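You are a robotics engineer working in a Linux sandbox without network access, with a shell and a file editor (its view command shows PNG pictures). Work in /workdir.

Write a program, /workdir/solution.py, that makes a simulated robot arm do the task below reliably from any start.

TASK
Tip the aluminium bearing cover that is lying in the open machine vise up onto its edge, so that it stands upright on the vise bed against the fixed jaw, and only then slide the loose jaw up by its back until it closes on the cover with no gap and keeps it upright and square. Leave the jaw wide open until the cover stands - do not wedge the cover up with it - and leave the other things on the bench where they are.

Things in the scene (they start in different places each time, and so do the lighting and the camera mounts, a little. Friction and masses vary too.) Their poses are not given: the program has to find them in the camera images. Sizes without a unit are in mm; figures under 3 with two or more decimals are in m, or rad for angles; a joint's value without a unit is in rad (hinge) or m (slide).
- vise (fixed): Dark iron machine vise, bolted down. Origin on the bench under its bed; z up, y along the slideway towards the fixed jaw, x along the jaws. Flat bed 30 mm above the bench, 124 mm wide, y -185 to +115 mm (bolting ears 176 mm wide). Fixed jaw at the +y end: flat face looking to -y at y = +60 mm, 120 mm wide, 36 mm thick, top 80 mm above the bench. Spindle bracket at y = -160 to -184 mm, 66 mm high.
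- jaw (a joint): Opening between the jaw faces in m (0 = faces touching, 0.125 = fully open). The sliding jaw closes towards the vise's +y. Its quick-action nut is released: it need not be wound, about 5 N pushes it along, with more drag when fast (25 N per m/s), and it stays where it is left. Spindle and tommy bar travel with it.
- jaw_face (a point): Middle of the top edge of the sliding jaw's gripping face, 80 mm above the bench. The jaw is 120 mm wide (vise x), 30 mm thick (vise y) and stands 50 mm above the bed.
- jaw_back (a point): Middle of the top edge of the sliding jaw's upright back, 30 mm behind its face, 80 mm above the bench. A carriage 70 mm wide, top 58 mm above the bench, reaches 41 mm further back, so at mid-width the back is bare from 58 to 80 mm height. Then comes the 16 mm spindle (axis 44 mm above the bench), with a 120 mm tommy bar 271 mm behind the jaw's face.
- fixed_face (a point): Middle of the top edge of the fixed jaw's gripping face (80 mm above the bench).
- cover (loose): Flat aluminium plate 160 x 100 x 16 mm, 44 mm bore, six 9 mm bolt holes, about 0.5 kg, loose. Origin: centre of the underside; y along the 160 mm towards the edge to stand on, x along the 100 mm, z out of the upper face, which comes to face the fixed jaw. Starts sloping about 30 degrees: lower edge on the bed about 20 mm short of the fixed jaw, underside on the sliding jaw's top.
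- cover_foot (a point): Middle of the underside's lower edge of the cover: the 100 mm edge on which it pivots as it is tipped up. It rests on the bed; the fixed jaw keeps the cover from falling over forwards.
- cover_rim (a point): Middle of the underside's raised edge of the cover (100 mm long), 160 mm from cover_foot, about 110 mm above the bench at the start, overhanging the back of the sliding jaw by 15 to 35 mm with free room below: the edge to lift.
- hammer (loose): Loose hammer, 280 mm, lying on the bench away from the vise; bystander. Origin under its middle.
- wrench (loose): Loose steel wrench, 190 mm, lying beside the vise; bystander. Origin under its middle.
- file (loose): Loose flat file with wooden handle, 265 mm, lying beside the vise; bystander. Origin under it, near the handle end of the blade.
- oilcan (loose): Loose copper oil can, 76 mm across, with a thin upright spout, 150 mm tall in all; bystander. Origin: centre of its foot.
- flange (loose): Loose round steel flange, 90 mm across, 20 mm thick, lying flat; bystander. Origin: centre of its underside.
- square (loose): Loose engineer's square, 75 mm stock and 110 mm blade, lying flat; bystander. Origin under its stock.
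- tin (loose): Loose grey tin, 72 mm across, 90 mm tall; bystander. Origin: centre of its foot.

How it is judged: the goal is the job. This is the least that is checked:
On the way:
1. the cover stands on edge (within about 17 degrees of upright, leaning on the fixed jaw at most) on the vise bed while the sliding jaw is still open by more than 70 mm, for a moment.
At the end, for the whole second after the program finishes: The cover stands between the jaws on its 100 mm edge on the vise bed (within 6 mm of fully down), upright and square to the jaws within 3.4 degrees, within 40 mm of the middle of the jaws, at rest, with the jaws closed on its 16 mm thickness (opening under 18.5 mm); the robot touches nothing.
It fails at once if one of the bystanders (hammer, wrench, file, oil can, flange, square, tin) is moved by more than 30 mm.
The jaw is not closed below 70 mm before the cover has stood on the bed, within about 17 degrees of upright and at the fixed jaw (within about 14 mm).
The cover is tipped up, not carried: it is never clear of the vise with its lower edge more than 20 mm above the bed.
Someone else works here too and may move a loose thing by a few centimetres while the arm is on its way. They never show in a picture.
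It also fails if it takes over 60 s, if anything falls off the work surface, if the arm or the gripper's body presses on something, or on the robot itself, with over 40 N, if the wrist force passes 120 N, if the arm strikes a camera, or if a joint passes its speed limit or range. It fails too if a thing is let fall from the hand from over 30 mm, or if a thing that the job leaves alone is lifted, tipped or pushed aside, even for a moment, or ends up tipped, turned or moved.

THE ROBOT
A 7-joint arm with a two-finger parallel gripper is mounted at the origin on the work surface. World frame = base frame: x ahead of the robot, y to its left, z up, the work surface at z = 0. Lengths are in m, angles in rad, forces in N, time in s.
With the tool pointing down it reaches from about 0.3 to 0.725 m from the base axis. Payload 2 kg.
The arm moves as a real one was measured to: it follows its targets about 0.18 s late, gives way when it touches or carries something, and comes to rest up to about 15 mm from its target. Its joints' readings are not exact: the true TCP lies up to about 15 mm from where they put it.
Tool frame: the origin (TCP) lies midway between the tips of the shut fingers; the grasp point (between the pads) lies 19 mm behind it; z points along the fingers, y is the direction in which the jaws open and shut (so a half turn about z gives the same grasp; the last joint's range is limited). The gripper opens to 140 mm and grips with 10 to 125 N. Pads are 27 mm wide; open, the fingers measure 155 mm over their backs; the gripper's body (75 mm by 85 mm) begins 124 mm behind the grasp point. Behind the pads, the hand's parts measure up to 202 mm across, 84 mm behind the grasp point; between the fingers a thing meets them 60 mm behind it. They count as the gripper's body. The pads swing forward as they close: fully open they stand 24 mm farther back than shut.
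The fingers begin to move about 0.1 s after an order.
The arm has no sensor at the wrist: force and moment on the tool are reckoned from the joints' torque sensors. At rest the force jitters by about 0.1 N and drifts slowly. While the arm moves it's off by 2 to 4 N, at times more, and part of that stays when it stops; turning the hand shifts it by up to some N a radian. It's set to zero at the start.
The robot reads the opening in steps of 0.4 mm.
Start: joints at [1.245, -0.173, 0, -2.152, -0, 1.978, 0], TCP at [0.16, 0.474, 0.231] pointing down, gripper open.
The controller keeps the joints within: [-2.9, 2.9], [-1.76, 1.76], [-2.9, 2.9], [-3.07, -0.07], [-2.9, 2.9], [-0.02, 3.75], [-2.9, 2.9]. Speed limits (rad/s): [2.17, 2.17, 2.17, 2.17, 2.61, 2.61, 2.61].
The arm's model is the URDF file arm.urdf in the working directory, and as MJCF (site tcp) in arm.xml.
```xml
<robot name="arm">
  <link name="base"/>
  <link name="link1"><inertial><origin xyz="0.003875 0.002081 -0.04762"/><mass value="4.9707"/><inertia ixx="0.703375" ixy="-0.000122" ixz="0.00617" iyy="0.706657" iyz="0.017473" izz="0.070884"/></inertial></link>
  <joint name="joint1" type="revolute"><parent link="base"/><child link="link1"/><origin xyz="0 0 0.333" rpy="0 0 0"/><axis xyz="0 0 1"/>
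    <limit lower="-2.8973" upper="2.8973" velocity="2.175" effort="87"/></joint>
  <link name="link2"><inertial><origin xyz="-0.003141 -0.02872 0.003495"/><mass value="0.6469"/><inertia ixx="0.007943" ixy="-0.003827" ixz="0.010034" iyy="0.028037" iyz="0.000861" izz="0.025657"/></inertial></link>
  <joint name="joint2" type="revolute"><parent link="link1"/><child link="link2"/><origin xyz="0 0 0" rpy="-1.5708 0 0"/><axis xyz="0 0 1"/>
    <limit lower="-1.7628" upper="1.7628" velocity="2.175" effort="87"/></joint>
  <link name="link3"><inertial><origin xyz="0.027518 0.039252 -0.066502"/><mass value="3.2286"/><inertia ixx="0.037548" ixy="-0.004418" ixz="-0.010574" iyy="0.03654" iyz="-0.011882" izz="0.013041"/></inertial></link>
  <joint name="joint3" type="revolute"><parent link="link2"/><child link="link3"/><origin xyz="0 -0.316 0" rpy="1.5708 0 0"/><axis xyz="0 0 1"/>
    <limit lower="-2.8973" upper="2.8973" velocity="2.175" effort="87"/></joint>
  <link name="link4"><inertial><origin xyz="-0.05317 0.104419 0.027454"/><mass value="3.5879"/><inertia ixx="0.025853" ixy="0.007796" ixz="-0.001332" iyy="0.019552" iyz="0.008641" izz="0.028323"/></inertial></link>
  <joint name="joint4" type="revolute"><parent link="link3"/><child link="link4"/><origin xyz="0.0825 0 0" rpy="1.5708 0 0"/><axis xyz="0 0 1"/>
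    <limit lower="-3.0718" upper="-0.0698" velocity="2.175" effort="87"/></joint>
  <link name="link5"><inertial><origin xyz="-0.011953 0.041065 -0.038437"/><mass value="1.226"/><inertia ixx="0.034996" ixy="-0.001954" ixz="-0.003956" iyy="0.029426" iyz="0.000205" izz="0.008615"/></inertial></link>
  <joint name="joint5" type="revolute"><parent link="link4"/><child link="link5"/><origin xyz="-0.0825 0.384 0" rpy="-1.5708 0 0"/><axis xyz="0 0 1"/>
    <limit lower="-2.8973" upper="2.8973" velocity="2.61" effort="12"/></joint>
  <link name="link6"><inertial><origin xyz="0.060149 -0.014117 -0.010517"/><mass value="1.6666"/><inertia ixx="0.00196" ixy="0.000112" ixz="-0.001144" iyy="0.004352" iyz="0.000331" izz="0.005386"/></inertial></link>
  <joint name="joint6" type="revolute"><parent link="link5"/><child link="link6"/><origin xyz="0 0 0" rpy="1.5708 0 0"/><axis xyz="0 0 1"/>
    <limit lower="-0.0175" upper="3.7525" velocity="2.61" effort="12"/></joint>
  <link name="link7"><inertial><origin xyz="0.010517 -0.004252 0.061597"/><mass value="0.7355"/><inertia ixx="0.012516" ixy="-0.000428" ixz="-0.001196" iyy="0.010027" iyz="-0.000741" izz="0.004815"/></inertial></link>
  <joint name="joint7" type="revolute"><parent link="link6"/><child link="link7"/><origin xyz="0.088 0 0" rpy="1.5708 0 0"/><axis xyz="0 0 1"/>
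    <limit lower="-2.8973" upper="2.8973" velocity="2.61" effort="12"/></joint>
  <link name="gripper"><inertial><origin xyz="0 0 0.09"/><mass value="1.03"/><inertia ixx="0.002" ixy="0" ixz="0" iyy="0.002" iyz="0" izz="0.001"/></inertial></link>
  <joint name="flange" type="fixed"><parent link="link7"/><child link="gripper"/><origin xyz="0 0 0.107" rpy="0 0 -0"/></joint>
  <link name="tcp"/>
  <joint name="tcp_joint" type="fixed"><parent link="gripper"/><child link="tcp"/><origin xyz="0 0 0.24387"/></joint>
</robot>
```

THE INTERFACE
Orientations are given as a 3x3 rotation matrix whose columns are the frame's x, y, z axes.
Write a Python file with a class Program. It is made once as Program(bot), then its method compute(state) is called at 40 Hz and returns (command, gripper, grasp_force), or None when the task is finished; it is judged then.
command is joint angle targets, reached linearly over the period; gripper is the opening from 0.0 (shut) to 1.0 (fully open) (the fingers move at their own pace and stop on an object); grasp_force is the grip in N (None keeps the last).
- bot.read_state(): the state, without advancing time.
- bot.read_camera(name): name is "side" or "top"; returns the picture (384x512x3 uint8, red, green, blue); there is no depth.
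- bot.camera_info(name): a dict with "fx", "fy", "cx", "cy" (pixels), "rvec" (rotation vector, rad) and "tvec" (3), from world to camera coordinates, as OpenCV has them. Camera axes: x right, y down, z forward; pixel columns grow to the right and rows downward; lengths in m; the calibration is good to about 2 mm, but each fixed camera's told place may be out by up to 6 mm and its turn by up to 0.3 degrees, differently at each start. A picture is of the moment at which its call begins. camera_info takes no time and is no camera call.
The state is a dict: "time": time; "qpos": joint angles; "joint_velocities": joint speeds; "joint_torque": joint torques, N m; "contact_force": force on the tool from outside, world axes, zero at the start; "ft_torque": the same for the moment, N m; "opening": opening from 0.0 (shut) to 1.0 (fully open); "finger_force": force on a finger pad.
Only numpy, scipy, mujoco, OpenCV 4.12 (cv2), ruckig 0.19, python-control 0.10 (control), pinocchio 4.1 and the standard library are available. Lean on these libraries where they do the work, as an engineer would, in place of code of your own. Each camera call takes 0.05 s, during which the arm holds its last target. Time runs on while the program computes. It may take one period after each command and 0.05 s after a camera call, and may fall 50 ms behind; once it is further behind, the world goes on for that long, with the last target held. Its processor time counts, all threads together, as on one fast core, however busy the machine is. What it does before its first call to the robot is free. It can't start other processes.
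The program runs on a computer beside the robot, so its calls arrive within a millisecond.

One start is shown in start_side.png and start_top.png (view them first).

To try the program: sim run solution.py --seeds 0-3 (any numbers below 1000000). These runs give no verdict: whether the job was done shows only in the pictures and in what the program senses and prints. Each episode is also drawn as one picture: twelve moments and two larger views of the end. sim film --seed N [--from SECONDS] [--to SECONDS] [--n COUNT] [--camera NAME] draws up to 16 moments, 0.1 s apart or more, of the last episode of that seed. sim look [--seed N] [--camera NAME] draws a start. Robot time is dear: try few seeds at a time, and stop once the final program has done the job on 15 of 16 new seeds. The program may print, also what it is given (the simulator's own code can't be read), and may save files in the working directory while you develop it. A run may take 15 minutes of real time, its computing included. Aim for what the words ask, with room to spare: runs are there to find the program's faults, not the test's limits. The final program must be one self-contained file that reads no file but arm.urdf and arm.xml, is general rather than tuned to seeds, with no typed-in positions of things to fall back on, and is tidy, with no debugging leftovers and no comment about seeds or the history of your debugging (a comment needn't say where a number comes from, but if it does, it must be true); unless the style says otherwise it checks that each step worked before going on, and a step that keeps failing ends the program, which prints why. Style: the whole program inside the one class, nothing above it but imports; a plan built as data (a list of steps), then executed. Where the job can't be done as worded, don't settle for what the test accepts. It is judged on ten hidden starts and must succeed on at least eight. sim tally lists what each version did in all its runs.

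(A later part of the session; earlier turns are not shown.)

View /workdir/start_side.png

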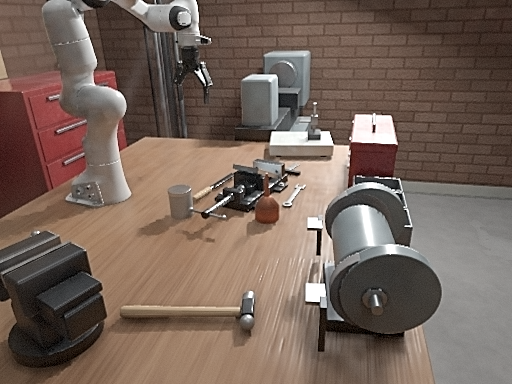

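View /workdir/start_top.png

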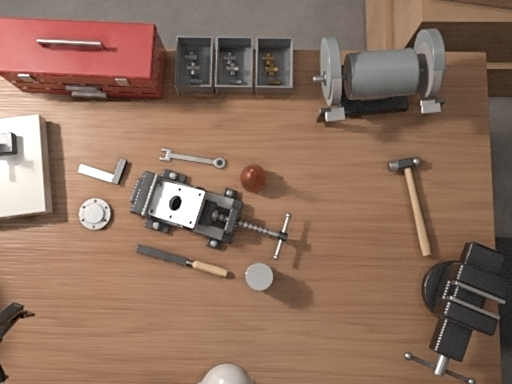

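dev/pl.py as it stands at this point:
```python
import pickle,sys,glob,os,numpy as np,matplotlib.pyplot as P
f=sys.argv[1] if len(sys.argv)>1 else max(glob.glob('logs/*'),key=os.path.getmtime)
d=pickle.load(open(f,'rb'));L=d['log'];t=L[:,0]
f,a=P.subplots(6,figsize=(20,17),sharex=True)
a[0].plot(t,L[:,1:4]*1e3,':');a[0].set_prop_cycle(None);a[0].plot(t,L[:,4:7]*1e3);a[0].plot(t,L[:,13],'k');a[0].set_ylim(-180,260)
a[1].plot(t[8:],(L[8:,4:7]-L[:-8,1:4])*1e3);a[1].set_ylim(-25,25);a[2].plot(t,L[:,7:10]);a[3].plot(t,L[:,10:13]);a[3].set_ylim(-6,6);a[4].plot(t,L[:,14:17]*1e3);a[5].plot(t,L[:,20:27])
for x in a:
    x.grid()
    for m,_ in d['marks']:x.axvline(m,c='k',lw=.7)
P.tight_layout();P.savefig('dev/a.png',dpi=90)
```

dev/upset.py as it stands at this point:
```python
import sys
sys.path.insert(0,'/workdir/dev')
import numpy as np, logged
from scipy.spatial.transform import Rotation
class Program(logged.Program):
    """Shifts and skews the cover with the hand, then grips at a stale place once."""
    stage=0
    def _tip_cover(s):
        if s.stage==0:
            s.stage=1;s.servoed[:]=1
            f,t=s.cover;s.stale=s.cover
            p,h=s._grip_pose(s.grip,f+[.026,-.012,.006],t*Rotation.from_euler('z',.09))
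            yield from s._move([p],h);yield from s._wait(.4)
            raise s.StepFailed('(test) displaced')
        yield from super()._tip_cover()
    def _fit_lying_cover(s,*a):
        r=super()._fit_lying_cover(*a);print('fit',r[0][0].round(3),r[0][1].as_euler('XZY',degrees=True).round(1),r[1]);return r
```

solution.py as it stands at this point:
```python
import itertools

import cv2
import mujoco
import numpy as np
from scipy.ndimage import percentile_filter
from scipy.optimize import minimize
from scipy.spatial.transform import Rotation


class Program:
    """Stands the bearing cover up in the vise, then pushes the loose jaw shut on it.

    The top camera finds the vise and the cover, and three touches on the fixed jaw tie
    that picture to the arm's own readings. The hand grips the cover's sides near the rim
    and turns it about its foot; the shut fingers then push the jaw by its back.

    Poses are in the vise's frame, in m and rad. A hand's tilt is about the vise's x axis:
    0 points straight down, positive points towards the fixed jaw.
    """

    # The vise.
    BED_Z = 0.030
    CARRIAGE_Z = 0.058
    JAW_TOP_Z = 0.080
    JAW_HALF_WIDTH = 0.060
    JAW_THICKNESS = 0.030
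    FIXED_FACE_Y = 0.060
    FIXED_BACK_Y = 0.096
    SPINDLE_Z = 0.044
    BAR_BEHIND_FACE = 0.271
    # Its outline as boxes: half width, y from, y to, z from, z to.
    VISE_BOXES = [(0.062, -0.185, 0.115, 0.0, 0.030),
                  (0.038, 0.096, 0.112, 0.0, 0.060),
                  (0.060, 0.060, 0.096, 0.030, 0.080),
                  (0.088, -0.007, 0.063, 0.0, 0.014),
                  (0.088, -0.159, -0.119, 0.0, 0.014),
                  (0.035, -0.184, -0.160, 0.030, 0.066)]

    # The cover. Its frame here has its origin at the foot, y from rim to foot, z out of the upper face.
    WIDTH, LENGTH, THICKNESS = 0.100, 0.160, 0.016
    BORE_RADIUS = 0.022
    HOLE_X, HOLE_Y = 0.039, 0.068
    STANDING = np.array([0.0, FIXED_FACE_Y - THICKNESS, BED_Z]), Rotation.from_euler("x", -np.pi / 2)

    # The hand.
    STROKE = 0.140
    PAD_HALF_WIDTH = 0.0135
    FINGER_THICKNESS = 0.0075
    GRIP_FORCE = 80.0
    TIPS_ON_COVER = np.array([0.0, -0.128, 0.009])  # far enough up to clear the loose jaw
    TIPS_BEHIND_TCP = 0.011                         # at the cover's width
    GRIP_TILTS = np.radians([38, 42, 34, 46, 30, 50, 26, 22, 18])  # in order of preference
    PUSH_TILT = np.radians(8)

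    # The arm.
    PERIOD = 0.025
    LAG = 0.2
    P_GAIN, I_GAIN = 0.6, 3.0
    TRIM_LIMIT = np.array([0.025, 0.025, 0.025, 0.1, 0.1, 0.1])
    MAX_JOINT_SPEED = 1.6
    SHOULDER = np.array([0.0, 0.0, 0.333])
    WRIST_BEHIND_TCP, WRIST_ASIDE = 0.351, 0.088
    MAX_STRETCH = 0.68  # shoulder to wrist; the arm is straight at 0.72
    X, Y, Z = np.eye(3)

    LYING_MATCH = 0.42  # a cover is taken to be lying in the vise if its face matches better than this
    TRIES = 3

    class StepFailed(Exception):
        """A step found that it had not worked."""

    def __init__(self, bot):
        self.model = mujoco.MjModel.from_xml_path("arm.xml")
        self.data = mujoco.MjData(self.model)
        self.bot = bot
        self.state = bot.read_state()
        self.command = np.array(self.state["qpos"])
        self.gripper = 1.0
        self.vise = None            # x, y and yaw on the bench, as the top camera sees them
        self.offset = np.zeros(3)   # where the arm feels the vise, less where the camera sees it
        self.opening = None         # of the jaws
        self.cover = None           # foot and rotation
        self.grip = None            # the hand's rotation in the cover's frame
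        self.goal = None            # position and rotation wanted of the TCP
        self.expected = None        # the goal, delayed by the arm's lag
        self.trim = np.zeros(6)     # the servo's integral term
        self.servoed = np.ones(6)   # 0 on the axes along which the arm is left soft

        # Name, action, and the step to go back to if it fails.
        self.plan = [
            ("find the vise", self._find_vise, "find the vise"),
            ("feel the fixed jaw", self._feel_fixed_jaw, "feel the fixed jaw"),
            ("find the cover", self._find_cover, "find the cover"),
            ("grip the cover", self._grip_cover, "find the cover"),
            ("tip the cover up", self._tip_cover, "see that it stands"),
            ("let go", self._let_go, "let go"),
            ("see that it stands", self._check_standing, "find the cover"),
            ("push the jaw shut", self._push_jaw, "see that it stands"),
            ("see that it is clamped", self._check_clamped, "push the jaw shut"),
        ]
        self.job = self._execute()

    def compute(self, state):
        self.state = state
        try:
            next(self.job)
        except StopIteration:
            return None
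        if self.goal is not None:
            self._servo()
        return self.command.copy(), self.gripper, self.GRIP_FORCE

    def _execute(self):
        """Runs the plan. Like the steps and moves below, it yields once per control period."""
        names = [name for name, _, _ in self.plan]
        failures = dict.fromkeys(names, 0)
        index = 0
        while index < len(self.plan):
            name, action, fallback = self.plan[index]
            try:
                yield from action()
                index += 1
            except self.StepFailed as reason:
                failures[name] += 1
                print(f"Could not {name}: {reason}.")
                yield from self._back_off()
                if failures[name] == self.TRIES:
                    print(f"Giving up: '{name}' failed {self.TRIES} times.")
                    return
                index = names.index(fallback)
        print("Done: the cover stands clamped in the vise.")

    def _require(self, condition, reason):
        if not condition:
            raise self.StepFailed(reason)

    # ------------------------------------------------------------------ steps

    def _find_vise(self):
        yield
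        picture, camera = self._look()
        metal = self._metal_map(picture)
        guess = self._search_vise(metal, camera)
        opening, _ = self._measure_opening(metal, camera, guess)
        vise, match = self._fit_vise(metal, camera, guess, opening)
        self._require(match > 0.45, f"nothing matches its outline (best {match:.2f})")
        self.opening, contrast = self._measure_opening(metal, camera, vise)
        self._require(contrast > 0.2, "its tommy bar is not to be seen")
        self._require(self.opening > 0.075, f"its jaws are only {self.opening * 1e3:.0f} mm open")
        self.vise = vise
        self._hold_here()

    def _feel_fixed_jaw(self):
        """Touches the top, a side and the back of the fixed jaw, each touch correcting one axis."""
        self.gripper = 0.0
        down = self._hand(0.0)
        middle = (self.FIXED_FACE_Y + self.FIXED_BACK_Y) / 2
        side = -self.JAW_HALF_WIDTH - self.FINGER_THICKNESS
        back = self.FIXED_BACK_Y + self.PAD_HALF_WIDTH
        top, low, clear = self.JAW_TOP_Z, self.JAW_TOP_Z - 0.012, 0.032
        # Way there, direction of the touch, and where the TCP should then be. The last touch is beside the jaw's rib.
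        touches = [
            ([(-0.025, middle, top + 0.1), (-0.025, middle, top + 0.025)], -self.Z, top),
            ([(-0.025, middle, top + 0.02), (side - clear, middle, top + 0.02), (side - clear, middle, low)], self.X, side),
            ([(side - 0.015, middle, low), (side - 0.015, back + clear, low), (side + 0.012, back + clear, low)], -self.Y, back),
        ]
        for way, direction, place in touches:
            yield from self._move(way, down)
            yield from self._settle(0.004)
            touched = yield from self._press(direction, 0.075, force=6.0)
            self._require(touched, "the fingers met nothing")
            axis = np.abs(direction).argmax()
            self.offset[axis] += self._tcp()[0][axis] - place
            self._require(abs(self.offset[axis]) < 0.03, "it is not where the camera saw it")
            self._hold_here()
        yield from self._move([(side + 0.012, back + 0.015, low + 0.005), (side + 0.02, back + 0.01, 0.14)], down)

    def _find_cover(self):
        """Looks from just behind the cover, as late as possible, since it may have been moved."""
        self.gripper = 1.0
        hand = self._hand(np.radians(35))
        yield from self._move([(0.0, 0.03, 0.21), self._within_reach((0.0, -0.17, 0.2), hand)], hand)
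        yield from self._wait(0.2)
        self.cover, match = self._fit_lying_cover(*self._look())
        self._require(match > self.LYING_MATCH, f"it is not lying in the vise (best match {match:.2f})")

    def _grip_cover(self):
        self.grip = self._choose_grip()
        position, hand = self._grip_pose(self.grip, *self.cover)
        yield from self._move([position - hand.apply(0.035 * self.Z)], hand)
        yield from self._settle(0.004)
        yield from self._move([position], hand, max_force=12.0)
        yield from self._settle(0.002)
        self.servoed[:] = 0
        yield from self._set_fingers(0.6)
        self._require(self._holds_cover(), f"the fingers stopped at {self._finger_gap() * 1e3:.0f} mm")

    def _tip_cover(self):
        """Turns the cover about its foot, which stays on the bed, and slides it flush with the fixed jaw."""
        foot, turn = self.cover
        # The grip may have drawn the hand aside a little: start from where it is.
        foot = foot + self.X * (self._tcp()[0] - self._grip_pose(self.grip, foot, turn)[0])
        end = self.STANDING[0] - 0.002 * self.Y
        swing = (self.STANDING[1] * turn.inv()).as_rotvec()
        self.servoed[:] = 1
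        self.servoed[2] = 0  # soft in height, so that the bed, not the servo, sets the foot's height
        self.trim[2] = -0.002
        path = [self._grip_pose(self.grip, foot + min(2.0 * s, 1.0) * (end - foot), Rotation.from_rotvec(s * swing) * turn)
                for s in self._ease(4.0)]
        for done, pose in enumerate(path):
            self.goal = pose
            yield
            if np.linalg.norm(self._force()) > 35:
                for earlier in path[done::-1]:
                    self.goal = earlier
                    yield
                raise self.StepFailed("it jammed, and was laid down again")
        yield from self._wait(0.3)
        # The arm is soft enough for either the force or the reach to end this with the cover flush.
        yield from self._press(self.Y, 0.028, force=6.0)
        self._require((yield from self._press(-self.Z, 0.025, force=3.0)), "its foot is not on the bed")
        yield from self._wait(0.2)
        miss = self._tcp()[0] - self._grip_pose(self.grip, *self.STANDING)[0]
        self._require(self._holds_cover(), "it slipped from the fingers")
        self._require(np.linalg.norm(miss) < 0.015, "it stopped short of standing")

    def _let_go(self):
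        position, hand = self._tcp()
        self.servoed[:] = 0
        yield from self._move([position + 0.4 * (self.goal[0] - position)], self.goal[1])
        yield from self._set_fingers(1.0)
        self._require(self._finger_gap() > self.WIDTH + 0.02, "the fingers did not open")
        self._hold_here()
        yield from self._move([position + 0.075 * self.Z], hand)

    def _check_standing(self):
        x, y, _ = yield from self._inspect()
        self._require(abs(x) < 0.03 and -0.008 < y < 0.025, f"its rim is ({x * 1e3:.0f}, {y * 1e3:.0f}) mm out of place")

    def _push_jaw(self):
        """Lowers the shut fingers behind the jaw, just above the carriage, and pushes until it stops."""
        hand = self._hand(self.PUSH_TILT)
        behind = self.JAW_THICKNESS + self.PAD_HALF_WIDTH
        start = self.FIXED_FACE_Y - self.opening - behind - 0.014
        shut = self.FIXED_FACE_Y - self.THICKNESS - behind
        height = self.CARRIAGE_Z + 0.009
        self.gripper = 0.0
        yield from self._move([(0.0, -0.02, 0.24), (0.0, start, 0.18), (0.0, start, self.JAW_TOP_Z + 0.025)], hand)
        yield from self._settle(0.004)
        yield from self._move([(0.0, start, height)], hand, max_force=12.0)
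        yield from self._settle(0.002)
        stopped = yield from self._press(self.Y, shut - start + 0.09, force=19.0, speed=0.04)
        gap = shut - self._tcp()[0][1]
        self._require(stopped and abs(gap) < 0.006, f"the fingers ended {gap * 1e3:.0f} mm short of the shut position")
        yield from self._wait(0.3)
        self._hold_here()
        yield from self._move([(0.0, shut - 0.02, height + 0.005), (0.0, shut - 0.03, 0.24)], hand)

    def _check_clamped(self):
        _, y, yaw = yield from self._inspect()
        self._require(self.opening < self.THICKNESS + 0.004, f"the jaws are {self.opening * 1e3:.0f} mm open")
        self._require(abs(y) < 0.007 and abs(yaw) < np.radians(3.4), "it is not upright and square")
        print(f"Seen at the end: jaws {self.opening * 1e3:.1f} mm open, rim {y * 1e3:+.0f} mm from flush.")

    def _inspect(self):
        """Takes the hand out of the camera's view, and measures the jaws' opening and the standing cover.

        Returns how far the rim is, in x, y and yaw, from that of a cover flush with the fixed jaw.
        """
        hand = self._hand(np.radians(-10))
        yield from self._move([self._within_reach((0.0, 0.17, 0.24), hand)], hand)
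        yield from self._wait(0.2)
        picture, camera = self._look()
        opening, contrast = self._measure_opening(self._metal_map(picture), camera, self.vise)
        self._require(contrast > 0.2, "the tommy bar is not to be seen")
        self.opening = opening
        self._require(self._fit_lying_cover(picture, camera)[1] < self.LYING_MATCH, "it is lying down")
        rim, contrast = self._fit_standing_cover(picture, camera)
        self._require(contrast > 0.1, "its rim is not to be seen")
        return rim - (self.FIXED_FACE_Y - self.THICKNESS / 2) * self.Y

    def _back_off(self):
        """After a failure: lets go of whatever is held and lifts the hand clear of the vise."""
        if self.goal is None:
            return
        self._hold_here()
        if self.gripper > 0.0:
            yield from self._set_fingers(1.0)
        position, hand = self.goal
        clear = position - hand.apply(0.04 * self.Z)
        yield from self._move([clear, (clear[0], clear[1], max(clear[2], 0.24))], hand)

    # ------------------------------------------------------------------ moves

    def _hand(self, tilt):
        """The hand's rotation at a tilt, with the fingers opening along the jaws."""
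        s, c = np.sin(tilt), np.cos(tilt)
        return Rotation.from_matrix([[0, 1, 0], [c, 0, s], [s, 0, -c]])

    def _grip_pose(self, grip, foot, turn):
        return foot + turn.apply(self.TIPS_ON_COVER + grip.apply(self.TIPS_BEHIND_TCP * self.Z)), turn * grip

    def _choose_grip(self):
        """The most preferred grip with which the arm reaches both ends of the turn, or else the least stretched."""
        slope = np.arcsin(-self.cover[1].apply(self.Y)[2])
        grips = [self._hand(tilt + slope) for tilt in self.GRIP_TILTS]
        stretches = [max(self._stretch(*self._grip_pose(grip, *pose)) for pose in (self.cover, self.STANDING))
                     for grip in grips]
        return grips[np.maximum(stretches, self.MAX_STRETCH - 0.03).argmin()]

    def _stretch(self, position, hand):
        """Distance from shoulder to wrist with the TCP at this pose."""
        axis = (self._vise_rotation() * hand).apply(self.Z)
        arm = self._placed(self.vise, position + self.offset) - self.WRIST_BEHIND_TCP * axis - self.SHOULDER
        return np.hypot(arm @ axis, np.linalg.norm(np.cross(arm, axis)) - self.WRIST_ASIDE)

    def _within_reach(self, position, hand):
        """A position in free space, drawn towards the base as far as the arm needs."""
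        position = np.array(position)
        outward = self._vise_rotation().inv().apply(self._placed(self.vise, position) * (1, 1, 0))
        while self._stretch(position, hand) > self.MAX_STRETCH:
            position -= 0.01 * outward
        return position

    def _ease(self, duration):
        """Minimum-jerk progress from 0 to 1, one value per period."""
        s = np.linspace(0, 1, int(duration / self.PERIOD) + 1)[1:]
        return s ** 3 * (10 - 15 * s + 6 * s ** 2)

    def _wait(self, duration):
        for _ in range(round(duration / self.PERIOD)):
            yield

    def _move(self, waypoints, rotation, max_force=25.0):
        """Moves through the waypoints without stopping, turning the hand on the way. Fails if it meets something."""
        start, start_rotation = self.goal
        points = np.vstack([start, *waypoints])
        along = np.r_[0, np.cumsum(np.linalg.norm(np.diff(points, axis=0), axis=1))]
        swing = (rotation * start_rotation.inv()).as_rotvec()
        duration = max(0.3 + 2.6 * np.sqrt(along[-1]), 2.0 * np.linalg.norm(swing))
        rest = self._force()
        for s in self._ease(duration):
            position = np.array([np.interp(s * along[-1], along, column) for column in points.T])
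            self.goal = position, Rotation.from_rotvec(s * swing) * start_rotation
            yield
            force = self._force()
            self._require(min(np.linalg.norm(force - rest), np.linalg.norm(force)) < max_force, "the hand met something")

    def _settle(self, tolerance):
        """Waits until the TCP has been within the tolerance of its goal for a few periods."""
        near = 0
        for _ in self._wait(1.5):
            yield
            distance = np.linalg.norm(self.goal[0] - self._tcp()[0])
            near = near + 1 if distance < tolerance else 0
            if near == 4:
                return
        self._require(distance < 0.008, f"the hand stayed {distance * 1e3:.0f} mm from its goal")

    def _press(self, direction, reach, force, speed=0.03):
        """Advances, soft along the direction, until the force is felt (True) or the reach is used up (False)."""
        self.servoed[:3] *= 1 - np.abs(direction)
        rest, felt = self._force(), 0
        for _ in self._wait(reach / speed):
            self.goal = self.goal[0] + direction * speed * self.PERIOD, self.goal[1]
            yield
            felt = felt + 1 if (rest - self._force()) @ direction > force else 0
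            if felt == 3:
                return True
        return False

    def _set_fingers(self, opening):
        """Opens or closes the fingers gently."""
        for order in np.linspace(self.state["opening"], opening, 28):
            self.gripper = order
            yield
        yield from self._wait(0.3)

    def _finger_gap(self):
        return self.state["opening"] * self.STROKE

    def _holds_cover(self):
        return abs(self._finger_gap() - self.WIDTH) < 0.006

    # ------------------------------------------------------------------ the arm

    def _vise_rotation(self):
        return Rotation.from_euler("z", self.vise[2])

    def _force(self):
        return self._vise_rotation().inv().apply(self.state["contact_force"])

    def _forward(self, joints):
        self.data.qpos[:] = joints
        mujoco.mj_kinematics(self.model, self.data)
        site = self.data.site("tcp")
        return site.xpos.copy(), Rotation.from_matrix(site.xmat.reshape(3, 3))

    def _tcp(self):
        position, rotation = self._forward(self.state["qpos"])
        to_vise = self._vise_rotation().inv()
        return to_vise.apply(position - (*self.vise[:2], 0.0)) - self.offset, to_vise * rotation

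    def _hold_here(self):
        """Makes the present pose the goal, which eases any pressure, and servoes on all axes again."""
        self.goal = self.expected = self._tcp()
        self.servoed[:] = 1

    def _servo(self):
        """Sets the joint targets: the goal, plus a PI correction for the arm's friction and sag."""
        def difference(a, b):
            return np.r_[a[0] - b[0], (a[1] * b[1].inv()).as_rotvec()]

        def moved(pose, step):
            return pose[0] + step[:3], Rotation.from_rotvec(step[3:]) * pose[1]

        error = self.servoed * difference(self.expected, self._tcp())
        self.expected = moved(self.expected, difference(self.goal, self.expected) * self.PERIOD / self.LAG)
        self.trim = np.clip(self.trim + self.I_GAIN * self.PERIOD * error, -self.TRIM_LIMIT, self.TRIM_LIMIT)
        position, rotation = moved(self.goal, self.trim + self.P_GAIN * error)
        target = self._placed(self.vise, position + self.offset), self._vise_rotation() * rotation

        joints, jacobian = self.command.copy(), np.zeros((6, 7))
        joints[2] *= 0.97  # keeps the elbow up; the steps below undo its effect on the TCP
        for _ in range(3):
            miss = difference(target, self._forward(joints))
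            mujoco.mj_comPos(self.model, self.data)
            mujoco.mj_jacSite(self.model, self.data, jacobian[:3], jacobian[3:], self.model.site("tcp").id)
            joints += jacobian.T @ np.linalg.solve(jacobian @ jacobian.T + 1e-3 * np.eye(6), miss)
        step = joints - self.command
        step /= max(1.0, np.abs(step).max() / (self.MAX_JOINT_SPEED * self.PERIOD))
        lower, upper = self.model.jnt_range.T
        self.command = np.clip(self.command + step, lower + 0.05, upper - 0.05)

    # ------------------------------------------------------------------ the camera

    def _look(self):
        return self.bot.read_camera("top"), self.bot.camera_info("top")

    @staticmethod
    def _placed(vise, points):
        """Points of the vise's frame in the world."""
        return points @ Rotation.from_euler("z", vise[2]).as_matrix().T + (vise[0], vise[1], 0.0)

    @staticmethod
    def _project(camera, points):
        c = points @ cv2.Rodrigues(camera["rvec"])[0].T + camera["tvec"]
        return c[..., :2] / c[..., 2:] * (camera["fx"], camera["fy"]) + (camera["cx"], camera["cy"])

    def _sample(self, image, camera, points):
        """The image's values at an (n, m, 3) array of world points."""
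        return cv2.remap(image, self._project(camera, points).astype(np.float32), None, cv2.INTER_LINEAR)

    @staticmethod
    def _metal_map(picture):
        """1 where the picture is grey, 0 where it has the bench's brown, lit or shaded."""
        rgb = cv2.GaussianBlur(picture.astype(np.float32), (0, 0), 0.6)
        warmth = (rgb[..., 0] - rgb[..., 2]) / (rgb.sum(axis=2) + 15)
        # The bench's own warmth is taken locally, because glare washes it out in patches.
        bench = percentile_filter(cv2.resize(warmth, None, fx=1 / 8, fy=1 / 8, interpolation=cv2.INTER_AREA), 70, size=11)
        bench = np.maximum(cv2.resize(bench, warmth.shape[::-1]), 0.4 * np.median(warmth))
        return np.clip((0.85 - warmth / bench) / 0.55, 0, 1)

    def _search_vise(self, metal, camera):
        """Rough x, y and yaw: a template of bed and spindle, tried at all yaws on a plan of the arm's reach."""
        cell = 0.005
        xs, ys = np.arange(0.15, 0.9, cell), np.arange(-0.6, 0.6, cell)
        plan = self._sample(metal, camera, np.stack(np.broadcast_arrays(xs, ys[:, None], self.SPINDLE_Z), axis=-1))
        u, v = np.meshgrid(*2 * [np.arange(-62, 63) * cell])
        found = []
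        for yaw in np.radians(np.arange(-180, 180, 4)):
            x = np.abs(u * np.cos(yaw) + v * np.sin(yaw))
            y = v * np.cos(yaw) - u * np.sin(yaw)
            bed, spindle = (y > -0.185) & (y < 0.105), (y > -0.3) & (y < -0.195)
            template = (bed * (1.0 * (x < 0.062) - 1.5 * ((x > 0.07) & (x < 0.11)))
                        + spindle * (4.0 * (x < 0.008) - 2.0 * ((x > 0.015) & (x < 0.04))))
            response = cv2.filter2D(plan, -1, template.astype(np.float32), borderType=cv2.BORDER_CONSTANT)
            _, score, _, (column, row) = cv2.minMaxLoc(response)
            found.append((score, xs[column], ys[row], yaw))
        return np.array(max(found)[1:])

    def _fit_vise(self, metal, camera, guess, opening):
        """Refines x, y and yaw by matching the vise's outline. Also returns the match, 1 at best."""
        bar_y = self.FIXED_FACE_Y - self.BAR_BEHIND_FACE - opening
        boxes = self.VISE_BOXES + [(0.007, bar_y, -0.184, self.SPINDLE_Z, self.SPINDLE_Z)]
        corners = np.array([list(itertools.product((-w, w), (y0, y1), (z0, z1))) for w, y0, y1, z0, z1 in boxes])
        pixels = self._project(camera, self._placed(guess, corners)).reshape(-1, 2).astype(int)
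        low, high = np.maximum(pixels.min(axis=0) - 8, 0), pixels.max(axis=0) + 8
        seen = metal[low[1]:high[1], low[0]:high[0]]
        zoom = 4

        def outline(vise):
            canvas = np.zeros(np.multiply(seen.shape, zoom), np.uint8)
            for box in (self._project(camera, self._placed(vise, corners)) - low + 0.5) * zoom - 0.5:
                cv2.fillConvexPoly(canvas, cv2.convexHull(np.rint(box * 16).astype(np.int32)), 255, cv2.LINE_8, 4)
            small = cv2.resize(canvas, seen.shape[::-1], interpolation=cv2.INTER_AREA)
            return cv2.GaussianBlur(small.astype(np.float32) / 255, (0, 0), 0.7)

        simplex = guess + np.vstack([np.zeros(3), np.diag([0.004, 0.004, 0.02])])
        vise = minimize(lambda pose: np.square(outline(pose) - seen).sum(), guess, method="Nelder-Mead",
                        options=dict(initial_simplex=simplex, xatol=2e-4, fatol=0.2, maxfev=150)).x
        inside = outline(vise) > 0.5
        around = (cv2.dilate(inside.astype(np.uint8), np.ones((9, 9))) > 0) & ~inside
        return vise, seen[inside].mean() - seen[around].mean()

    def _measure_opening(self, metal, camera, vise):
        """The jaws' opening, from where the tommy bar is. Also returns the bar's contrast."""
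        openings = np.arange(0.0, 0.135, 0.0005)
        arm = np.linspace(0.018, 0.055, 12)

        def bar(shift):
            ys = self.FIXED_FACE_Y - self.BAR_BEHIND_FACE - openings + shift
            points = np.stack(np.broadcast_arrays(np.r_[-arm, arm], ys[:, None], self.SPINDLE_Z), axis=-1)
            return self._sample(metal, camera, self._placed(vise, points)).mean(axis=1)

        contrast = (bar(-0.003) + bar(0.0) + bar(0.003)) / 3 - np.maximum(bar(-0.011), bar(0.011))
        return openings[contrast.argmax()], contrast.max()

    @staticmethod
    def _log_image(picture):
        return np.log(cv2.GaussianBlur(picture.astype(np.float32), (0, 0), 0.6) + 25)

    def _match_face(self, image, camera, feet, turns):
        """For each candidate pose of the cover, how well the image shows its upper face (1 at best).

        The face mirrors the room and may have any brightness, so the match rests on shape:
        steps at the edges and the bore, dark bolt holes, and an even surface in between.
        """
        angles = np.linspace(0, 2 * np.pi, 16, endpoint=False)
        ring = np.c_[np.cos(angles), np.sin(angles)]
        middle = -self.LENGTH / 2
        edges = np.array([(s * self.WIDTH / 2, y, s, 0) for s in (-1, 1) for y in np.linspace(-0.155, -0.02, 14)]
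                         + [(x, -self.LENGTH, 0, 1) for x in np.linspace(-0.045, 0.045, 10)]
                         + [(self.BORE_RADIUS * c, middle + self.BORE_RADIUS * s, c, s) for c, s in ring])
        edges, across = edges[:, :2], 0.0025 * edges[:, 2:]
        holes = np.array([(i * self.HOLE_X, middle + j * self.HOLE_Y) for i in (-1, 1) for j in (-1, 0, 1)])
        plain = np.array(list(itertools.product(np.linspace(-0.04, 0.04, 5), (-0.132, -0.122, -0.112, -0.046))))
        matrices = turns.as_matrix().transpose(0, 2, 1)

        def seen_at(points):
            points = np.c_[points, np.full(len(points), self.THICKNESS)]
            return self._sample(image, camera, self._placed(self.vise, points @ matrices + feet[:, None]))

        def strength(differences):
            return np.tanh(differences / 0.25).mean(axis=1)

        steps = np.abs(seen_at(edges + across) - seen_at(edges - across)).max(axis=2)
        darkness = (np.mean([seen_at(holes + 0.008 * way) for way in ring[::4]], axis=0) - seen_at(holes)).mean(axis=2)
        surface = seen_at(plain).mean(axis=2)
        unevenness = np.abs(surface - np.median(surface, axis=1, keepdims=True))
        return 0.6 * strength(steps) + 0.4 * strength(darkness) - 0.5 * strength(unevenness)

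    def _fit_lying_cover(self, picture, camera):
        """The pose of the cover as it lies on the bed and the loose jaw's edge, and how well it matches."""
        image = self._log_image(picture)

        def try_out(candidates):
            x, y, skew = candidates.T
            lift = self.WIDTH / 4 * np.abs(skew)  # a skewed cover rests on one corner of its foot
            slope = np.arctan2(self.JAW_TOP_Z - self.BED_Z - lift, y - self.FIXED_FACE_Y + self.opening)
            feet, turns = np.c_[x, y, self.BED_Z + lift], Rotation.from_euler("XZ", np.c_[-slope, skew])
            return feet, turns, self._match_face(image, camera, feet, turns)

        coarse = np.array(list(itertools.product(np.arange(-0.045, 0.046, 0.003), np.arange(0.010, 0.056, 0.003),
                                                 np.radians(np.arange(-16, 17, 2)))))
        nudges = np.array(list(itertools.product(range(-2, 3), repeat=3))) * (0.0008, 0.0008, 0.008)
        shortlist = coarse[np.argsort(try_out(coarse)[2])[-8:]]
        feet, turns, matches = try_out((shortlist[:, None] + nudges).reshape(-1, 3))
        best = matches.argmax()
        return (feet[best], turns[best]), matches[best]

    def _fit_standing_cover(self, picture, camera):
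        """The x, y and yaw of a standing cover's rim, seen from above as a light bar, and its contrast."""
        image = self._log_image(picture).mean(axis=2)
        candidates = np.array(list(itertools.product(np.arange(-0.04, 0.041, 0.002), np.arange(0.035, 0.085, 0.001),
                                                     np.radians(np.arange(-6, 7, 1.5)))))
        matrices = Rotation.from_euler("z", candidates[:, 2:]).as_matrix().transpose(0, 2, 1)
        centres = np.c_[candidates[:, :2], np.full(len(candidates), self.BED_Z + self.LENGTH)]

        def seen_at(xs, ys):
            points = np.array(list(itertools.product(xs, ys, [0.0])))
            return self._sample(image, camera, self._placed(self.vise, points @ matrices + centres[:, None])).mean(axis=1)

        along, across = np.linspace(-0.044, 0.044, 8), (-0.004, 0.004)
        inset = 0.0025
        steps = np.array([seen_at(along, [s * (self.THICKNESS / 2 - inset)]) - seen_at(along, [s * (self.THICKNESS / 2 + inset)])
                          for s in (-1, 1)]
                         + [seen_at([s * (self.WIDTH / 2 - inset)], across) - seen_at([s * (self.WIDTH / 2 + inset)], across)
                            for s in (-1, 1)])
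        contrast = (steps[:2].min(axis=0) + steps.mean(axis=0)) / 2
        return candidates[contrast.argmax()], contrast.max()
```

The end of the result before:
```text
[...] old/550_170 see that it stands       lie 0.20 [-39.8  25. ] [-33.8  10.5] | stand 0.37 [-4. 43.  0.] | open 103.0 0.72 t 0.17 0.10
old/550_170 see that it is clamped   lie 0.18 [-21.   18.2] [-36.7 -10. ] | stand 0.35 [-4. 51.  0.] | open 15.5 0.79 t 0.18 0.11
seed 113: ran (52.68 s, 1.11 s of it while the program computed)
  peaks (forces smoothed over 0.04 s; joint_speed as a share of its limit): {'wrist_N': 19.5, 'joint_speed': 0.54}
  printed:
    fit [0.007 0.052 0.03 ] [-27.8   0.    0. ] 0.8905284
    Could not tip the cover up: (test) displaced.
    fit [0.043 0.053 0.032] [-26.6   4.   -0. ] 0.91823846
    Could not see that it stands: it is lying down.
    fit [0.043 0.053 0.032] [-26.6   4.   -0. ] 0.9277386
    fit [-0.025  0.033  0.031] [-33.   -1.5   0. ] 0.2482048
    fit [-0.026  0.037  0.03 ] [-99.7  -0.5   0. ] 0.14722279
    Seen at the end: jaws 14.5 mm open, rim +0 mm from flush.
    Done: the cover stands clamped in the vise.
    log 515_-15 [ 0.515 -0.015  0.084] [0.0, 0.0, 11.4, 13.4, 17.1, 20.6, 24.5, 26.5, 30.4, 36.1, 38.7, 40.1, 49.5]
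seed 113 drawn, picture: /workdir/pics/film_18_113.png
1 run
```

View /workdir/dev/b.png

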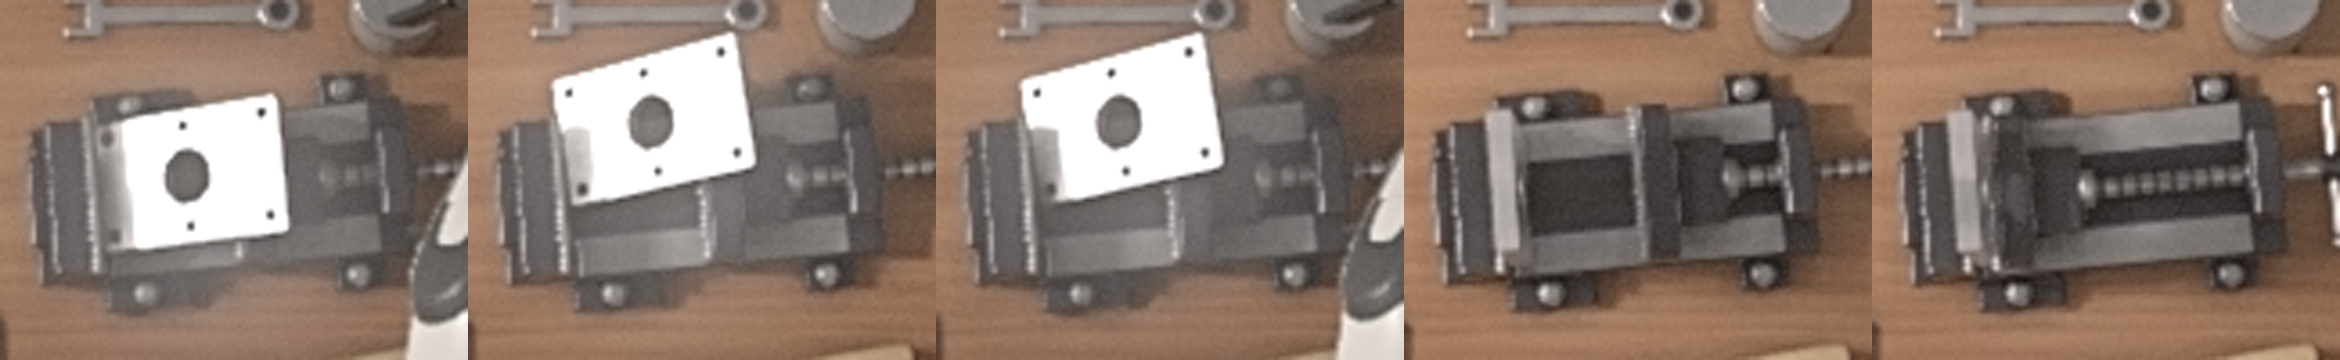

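```bash
cd /workdir; sed -i 's/np.arange(-0.045, 0.046, 0.003), np.arange(0.010, 0.056, 0.003)/np.arange(-0.057, 0.058, 0.003), np.arange(0.018, 0.058, 0.003)/' solution.py
cat > dev/stale.py <<'E'
import sys
sys.path.insert(0,'/workdir/dev')
import numpy as np, logged
class Program(logged.Program):
    n=0
    def _fit_lying_cover(s,*a):
        (f,t),m=super()._fit_lying_cover(*a);print('fit',f.round(3),t.as_euler('XZY',degrees=True).round(1),m);s.n+=1
        return (f+[.03*(s.n==1),0,0],t),m
E
sim run dev/stale.py --seeds 135; python dev/pl.py
```

View /workdir/dev/a.png

```text
seed 135: ran (47.09 s, 1.04 s of it while the program computed)
  peaks (forces smoothed over 0.04 s; joint_speed as a share of its limit): {'wrist_N': 19.83, 'joint_speed': 0.64}
  printed:
    fit [-0.006  0.051  0.03 ] [-28.3   0.    0. ] 0.75858516
    Could not grip the cover: the hand met something.
    fit [-0.005  0.053  0.03 ] [-27.6  -0.5   0. ] 0.8055439
    fit [-0.029  0.04   0.031] [-30.5   2.9   0. ] 0.20570533
    fit [0.016 0.053 0.033] [-81.2  -7.5   0. ] 0.22675034
    Seen at the end: jaws 14.0 mm open, rim +0 mm from flush.
    Done: the cover stands clamped in the vise.
    log 551_9 [0.551 0.009 0.392] [0.0, 0.0, 11.9, 13.8, 18.6, 20.5, 24.3, 30.1, 32.7, 34.0, 43.9]
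seed 135 drawn, picture: /workdir/pics/film_19_135.png
1 run
```

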